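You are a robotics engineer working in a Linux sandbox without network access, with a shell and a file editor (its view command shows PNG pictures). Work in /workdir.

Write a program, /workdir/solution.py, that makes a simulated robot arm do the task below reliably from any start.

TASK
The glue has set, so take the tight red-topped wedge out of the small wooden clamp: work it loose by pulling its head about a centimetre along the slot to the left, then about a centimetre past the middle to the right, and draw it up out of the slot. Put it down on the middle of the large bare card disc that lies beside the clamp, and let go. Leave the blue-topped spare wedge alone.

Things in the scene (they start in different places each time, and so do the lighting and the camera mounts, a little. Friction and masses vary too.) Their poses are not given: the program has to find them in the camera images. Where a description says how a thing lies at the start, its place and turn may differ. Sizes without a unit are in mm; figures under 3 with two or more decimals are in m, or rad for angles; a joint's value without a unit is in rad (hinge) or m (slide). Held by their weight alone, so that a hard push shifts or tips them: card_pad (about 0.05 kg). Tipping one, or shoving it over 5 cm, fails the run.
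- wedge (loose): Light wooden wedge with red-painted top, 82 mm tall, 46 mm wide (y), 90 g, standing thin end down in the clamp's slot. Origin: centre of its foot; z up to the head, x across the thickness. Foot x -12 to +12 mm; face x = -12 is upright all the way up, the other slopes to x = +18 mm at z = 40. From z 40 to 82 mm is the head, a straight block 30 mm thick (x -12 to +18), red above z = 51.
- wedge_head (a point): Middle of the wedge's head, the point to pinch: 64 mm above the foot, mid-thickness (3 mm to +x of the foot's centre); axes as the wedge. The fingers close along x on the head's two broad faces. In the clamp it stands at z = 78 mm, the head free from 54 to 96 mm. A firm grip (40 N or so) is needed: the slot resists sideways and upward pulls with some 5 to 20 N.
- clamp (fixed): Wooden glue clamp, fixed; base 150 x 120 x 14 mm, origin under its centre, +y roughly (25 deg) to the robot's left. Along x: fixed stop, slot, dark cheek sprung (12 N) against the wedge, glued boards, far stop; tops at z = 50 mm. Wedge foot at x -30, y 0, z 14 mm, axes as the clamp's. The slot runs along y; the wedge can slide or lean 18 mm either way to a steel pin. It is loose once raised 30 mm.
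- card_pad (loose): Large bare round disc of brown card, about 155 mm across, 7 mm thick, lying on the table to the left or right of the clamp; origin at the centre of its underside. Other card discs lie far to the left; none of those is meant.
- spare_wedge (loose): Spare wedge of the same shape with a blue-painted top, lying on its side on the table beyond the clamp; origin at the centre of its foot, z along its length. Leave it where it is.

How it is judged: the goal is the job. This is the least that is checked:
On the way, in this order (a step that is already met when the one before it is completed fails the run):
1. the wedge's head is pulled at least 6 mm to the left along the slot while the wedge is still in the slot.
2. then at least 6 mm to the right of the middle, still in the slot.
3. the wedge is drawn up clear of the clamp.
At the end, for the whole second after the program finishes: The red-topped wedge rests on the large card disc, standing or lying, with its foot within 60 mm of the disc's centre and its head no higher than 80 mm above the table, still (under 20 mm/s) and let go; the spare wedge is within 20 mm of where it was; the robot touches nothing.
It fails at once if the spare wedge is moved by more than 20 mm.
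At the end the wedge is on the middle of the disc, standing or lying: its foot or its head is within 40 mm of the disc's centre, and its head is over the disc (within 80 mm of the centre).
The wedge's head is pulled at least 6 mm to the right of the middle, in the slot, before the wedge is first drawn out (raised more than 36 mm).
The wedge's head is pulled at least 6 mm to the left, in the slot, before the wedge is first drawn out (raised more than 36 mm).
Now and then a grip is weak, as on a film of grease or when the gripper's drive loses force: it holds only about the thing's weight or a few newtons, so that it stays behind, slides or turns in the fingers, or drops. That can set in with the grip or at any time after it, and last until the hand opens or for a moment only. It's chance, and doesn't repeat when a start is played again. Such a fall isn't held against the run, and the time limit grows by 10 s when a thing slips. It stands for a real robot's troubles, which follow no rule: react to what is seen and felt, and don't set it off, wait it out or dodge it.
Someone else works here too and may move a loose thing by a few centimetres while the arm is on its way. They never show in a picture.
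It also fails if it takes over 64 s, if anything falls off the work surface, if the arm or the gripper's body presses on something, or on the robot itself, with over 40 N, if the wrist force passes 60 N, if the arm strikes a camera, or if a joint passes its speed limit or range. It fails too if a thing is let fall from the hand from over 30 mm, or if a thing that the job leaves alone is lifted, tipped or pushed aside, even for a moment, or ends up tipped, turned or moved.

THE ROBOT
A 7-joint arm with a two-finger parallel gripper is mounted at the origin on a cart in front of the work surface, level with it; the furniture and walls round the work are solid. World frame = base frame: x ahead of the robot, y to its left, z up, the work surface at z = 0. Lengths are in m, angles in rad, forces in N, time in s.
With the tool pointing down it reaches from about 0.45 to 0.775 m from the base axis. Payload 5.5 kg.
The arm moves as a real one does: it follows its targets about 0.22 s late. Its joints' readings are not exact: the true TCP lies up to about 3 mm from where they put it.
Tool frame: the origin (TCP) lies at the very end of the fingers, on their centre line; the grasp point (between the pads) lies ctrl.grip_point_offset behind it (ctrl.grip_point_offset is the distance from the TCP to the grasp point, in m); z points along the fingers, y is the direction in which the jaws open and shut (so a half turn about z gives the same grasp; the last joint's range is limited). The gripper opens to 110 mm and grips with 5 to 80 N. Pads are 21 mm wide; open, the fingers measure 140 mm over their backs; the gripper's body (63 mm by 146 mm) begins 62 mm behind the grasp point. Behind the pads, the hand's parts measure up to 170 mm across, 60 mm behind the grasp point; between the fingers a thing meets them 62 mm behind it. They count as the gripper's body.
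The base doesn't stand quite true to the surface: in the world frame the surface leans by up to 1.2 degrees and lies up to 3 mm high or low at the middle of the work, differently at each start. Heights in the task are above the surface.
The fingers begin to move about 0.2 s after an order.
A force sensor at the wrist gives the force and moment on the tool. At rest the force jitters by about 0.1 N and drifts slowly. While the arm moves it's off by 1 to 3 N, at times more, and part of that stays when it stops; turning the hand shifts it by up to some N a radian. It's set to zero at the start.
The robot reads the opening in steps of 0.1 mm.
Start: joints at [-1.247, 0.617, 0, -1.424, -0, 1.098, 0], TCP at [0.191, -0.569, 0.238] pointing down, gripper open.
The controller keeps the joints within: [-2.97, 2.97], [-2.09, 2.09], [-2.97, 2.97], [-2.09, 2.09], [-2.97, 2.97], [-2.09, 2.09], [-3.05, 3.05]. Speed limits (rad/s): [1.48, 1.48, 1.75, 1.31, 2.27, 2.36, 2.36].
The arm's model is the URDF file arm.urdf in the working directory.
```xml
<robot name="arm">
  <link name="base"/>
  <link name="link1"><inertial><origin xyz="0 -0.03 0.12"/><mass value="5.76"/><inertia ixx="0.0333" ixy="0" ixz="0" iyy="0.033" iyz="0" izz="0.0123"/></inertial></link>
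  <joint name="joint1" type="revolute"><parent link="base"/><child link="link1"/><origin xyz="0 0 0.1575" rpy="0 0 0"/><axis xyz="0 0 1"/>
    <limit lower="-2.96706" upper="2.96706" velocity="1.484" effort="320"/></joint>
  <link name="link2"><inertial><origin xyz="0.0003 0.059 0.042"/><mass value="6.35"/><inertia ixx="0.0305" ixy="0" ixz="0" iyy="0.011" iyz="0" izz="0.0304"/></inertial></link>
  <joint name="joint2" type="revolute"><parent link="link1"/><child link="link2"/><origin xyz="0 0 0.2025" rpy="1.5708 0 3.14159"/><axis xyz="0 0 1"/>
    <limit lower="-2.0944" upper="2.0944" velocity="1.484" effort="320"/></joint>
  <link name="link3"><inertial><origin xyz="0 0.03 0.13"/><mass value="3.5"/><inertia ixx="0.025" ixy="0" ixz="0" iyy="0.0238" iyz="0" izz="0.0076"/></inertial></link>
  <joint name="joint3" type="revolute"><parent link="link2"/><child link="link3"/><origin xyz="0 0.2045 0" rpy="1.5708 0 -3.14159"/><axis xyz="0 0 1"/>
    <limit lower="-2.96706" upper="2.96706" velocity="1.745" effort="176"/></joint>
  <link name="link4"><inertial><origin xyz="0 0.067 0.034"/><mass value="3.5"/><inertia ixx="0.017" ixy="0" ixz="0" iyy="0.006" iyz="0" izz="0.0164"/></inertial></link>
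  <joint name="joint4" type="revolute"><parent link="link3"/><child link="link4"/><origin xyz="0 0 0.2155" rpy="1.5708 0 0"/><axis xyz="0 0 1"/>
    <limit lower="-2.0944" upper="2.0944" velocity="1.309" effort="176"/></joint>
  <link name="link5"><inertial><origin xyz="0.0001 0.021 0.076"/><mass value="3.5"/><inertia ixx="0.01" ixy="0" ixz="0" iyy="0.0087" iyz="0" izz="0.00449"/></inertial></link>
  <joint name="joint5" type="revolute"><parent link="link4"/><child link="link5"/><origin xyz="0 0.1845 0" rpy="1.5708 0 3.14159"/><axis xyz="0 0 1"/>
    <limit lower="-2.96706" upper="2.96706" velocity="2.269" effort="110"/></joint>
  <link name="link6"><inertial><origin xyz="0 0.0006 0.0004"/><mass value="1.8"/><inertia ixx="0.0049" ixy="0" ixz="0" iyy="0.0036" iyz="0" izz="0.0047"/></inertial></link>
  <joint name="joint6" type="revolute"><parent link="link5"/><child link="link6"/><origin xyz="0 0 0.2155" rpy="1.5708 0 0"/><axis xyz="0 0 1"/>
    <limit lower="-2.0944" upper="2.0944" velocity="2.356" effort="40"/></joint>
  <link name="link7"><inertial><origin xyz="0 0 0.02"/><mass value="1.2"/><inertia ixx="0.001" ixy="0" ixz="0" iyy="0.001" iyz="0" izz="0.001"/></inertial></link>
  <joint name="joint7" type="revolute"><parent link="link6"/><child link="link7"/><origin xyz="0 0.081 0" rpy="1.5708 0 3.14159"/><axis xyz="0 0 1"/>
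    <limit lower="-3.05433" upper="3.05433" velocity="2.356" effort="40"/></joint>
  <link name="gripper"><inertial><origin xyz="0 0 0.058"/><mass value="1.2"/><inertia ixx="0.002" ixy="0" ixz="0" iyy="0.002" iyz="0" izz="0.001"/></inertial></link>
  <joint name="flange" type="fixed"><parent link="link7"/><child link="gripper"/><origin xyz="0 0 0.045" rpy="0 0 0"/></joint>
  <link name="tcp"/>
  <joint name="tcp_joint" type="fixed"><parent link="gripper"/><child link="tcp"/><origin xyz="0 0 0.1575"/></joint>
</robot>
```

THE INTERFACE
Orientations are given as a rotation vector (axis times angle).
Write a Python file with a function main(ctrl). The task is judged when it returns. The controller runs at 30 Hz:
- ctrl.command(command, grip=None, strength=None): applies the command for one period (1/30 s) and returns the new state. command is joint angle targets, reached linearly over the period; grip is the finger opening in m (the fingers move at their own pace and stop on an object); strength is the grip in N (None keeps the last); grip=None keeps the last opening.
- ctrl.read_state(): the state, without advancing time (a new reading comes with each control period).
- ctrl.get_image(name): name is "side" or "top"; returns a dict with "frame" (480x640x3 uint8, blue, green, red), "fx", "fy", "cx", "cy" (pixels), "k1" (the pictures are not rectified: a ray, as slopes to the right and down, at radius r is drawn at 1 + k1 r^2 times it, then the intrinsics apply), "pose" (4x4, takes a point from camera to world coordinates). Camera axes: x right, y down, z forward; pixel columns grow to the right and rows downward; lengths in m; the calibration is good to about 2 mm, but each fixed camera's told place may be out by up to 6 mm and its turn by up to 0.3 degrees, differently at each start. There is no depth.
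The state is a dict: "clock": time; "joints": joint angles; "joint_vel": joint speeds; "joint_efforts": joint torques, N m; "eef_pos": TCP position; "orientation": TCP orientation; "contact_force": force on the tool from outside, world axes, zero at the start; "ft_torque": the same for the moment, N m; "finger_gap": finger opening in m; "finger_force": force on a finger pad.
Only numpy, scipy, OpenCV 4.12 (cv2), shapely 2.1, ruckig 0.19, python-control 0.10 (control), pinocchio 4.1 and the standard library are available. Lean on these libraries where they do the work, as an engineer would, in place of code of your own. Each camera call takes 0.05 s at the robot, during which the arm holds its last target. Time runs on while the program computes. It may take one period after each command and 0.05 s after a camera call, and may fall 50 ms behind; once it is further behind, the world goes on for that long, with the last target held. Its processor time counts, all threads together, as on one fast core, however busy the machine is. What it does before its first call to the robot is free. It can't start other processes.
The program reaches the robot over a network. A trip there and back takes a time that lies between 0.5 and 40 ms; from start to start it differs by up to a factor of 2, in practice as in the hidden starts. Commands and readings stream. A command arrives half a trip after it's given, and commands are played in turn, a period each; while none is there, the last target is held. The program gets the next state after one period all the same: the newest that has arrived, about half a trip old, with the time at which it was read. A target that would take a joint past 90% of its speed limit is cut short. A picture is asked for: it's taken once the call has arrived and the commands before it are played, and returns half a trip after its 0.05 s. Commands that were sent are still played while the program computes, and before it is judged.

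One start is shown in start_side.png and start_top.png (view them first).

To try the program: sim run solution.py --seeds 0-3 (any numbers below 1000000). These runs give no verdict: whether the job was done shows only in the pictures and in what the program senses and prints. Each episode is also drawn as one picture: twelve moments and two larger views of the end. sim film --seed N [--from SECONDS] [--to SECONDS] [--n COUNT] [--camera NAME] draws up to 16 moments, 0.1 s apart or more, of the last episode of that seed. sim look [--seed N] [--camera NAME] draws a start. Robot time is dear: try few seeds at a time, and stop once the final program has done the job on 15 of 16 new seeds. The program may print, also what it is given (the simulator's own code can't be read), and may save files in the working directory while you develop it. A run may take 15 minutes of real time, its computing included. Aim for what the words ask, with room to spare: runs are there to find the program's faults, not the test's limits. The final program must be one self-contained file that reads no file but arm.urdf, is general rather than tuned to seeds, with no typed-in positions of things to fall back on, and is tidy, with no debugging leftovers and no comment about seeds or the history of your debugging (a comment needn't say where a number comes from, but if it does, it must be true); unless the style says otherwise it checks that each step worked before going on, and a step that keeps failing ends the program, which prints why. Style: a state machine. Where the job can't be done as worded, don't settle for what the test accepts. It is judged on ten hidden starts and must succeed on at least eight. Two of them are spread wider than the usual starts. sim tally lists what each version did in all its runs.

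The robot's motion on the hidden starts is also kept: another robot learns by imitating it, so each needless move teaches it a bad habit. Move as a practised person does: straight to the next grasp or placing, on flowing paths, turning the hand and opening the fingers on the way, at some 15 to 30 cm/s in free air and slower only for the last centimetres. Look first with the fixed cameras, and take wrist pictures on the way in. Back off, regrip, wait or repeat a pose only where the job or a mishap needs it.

```bash
cd /workdir; ls -la; sim --help; cat arm.urdf | head -5; nproc; python3 --version
```

View /workdir/start_side.png

View /workdir/start_top.png

```text
total 828
drwxr-xr-x  3 agent agent   4096 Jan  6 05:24 .
drwxr-xr-x 23 root  root    4096 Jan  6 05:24 ..
-rw-r--r--  1 agent agent   3287 Jan  1  1970 arm.urdf
drwxr-xr-x  2 agent agent   4096 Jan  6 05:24 pics
-rw-r--r--  1 agent agent 464564 Jan  1  1970 start_side.png
-rw-r--r--  1 agent agent 364210 Jan  1  1970 start_top.png
usage: sim [-h] {run,look,film,tally} ...

positional arguments:
  {run,look,film,tally}

options:
  -h, --help            show this help message and exit
<robot name="arm">
  <link name="base"/>
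  <link name="link1"><inertial><origin xyz="0 -0.03 0.12"/><mass value="5.76"/><inertia ixx="0.0333" ixy="0" ixz="0" iyy="0.033" iyz="0" izz="0.0123"/></inertial></link>
  <joint name="joint1" type="revolute"><parent link="base"/><child link="link1"/><origin xyz="0 0 0.1575" rpy="0 0 0"/><axis xyz="0 0 1"/>
    <limit lower="-2.96706" upper="2.96706" velocity="1.484" effort="320"/></joint>
4
Python 3.13.15
```

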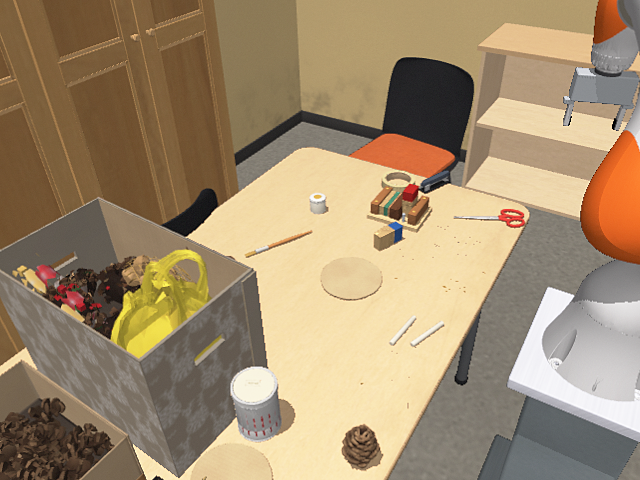

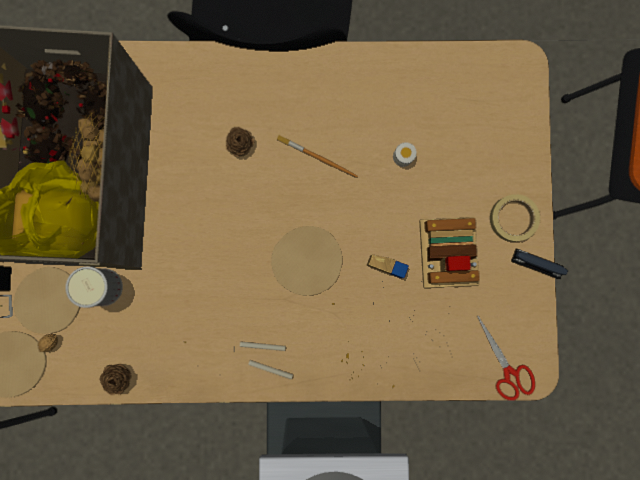

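```bash
cd /workdir; ls -la pics; sim run --help; sim look --help; sim film --help; sim tally --help; sim tally
```

```text
total 8
drwxr-xr-x 2 agent agent 4096 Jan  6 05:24 .
drwxr-xr-x 3 agent agent 4096 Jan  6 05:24 ..
usage: sim run [-h] [--seeds SEEDS] [--film] program

positional arguments:
  program

options:
  -h, --help     show this help message and exit
  --seeds SEEDS
  --film
usage: sim look [-h] [--seed SEED] [--camera CAMERA]

options:
  -h, --help       show this help message and exit
  --seed SEED
  --camera CAMERA
usage: sim film [-h] [--seed SEED] [--from START] [--to STOP] [--n N]
                [--camera CAMERA]

options:
  -h, --help       show this help message and exit
  --seed SEED
  --from START
  --to STOP
  --n N
  --camera CAMERA
usage: sim tally [-h] [program]

positional arguments:
  program

options:
  -h, --help  show this help message and exit
no runs yet
```

```bash
cd /workdir; mkdir -p dev data; cat > dev/cap.py <<'E'
import numpy as np, pickle, time, os
def main(ctrl):
    s=ctrl.read_state()
    d={n:ctrl.get_image(n) for n in ("top","side")}
    d['top2']=ctrl.get_image("top")
    d['state']=s
    print(s, ctrl.grip_point_offset, [a for a in dir(ctrl) if not a.startswith('_')])
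    for n in ("top","side"): print({k:v for k,v in d[n].items() if k!='frame'})
    pickle.dump(d,open('/workdir/data/cap_%d.pkl'%time.time_ns(),'wb'))
E
time sim run dev/cap.py --seeds 0-3; ls data pics; for s in 4 5; do sim look --seed $s; done
```

```text
seed 0: ran (1.49 s)
  peaks (forces smoothed over 0.04 s; joint_speed as a share of its limit): {'wrist_N': 0.03, 'joint_speed': 0.0}
  printed:
    {'clock': 0.0, 'joints': array([-1.24700106e+00,  6.17299517e-01,  2.25233407e-06, -1.42439918e+00,
            6.34853697e-08,  1.09829488e+00,  2.20702715e-06]), 'joint_vel': array([-0.00157401, -0.00042849, -0.00116655,  0.00042467,  0.00058626,
            0.00212856,  0.00019131]), 'joint_efforts': array([-1.76838144e-01, -5.98499559e+01, -5.35260441e-01,  2.49534857e+01,
           -6.36134025e-01, -5.31910429e-02,  7.54215425e-03]), 'eef_pos': array([ 0.19091019, -0.56884679,  0.23751083]), 'orientation': array([ 1.83355687e+00,  2.54941393e+00, -1.46425633e-03]), 'contact_force': array([0., 0., 0.]), 'ft_torque': array([-0.00189183, -0.0012237 , -0.00284561]), 'finger_force': 0.0, 'finger_gap': 0.11055000000000001} 0.0125 ['Unreachable', 'command', 'get_image', 'grip_point_offset', 'read_state']
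    {'fx': 640.3045260949199, 'fy': 640.3045260949199, 'cx': 311.38418586237253, 'cy': 240.44337903144807, 'k1': 0.060625495907767384, 'pose': array([[ 0.00267081, -0.99615249,  0.08759619,  0.51996495],
           [-0.99995244, -0.00183873,  0.00957833,  0.0616103 ],
           [-0.00938041, -0.08761761, -0.99611002,  1.38798144],
           [ 0.        ,  0.        ,  0.        ,  1.        ]])}
    {'fx': 545.9023871023652, 'fy': 545.9023871023652, 'cx': 330.0426234291622, 'cy': 243.28598519208686, 'k1': -0.008199368893749249, 'pose': array([[-0.85788835, -0.30020943,  0.41701545,  0.06016545],
           [-0.51354342,  0.52832719, -0.67612391,  0.94484465],
           [-0.01734183, -0.79419436, -0.60741631,  0.88435485],
           [ 0.        ,  0.        ,  0.        ,  1.        ]])}
seed 1: ran (1.48 s)
  peaks (forces smoothed over 0.04 s; joint_speed as a share of its limit): {'wrist_N': 0.03, 'joint_speed': 0.0}
  printed:
    {'clock': 0.0, 'joints': array([-1.24699972e+00,  6.17300730e-01,  3.07305363e-07, -1.42440057e+00,
            2.18158316e-07,  1.09829861e+00, -5.09879947e-07]), 'joint_vel': array([-0.00106861,  0.00043336,  0.00108994,  0.00169438,  0.00088642,
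            0.00103091,  0.00065987]), 'joint_efforts': array([ 9.85788817e-01, -6.00564983e+01,  3.26221281e-02,  2.48624068e+01,
           -5.68074003e-01, -2.87558727e-02,  7.42731608e-03]), 'eef_pos': array([ 0.19090937, -0.56884512,  0.2375096 ]), 'orientation': array([ 1.83355714e+00,  2.54942078e+00, -1.45971790e-03]), 'contact_force': array([0., 0., 0.]), 'ft_torque': array([ 0.00280807, -0.00642474,  0.00190083]), 'finger_force': 0.0, 'finger_gap': 0.11055000000000001} 0.0125 ['Unreachable', 'command', 'get_image', 'grip_point_offset', 'read_state']
    {'fx': 640.3045260949199, 'fy': 640.3045260949199, 'cx': 311.38418586237253, 'cy': 240.44337903144807, 'k1': 0.060625495907767384, 'pose': array([[-0.01917988, -0.99871759,  0.04685416,  0.54213675],
           [-0.99979285,  0.0188391 , -0.00770393,  0.06788289],
           [ 0.00681136, -0.04699222, -0.99887203,  1.38208788],
           [ 0.        ,  0.        ,  0.        ,  1.        ]])}
    {'fx': 545.9023871023652, 'fy': 545.9023871023652, 'cx': 330.0426234291622, 'cy': 243.28598519208686, 'k1': -0.008199368893749249, 'pose': array([[-0.86712158, -0.31524211,  0.38564566,  0.09233385],
           [-0.49800863,  0.53415308, -0.68313094,  0.96060941],
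           [ 0.00935782, -0.78441245, -0.62016896,  0.90258489],
           [ 0.        ,  0.        ,  0.        ,  1.        ]])}
seed 2: ran (1.49 s)
  peaks (forces smoothed over 0.04 s; joint_speed as a share of its limit): {'wrist_N': 0.03, 'joint_speed': 0.0}
  printed:
    {'clock': 0.0, 'joints': array([-1.24699787e+00,  6.17300804e-01,  1.16908849e-06, -1.42439928e+00,
           -1.08529130e-06,  1.09829979e+00,  4.20095471e-07]), 'joint_vel': array([ 0.00084162,  0.00078169,  0.00084636, -0.00091926,  0.00063633,
            0.00043194,  0.00010256]), 'joint_efforts': array([-4.51060920e-01, -5.98005687e+01, -6.75504825e-01,  2.49753008e+01,
           -6.48121591e-01, -5.75269902e-02, -1.39477766e-03]), 'eef_pos': array([ 0.19091065, -0.56884496,  0.23751002]), 'orientation': array([ 1.83355453e+00,  2.54942309e+00, -1.46060020e-03]), 'contact_force': array([0., 0., 0.]), 'ft_torque': array([ 0.0007072 ,  0.00368953, -0.00200945]), 'finger_force': 0.0, 'finger_gap': 0.11055000000000001} 0.0125 ['Unreachable', 'command', 'get_image', 'grip_point_offset', 'read_state']
    {'fx': 640.3045260949199, 'fy': 640.3045260949199, 'cx': 311.38418586237253, 'cy': 240.44337903144807, 'k1': 0.060625495907767384, 'pose': array([[-0.0293275 , -0.99564191,  0.08852735,  0.50057419],
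           [-0.99938369,  0.03091603,  0.01662616,  0.03929372],
           [-0.01929062, -0.08798518, -0.99593498,  1.40838241],
           [ 0.        ,  0.        ,  0.        ,  1.        ]])}
    {'fx': 545.9023871023652, 'fy': 545.9023871023652, 'cx': 330.0426234291622, 'cy': 243.28598519208686, 'k1': -0.008199368893749249, 'pose': array([[-0.85335757, -0.30119459,  0.42551459,  0.07937504],
           [-0.52036415,  0.54167501, -0.66015857,  0.94215747],
           [-0.03165443, -0.78477385, -0.61897334,  0.89967846],
           [ 0.        ,  0.        ,  0.        ,  1.        ]])}
seed 3: ran (1.52 s)
  peaks (forces smoothed over 0.04 s; joint_speed as a share of its limit): {'wrist_N': 0.03, 'joint_speed': 0.0}
  printed:
    {'clock': 0.0, 'joints': array([-1.24699906e+00,  6.17300607e-01, -2.86788660e-07, -1.42439942e+00,
            2.26779198e-06,  1.09829811e+00,  8.04143409e-07]), 'joint_vel': array([ 7.20317537e-05,  9.56595372e-04, -2.50496379e-04, -1.04414315e-03,
            3.69284482e-05, -1.27175232e-03, -7.52677903e-05]), 'joint_efforts': array([-1.22428864e+00, -6.02285379e+01, -1.06194723e+00,  2.47599543e+01,
           -6.83435491e-01, -8.47544037e-03,  9.13609507e-03]), 'eef_pos': array([ 0.19091014, -0.56884559,  0.23751009]), 'orientation': array([ 1.83355844e+00,  2.54941700e+00, -1.45945701e-03]), 'contact_force': array([0., 0., 0.]), 'ft_torque': array([-0.0018689 , -0.0025981 , -0.00397295]), 'finger_force': 0.0, 'finger_gap': 0.11055000000000001} 0.0125 ['Unreachable', 'command', 'get_image', 'grip_point_offset', 'read_state']
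    {'fx': 640.3045260949199, 'fy': 640.3045260949199, 'cx': 311.38418586237253, 'cy': 240.44337903144807, 'k1': 0.060625495907767384, 'pose': array([[-0.01237081, -0.99578332,  0.09089856,  0.4929445 ],
           [-0.99987926,  0.01317399,  0.00824126,  0.05034563],
           [-0.009404  , -0.09078564, -0.99582606,  1.39972252],
           [ 0.        ,  0.        ,  0.        ,  1.        ]])}
    {'fx': 545.9023871023652, 'fy': 545.9023871023652, 'cx': 330.0426234291622, 'cy': 243.28598519208686, 'k1': -0.008199368893749249, 'pose': array([[-0.83099079, -0.34144825,  0.43916672,  0.0419659 ],
           [-0.5562685 ,  0.50375104, -0.66090866,  0.94703682],
           [ 0.00443541, -0.79350361, -0.60854937,  0.87791305],
           [ 0.        ,  0.        ,  0.        ,  1.        ]])}
4 run
data:
cap_1799213350421664125.pkl
cap_1799213350481827988.pkl
cap_1799213350505037535.pkl
cap_1799213350517546414.pkl

pics:
picture: /workdir/pics/look_1.png
picture: /workdir/pics/look_2.png

real	0m5.507s
user	0m0.020s
sys	0m0.008s
```

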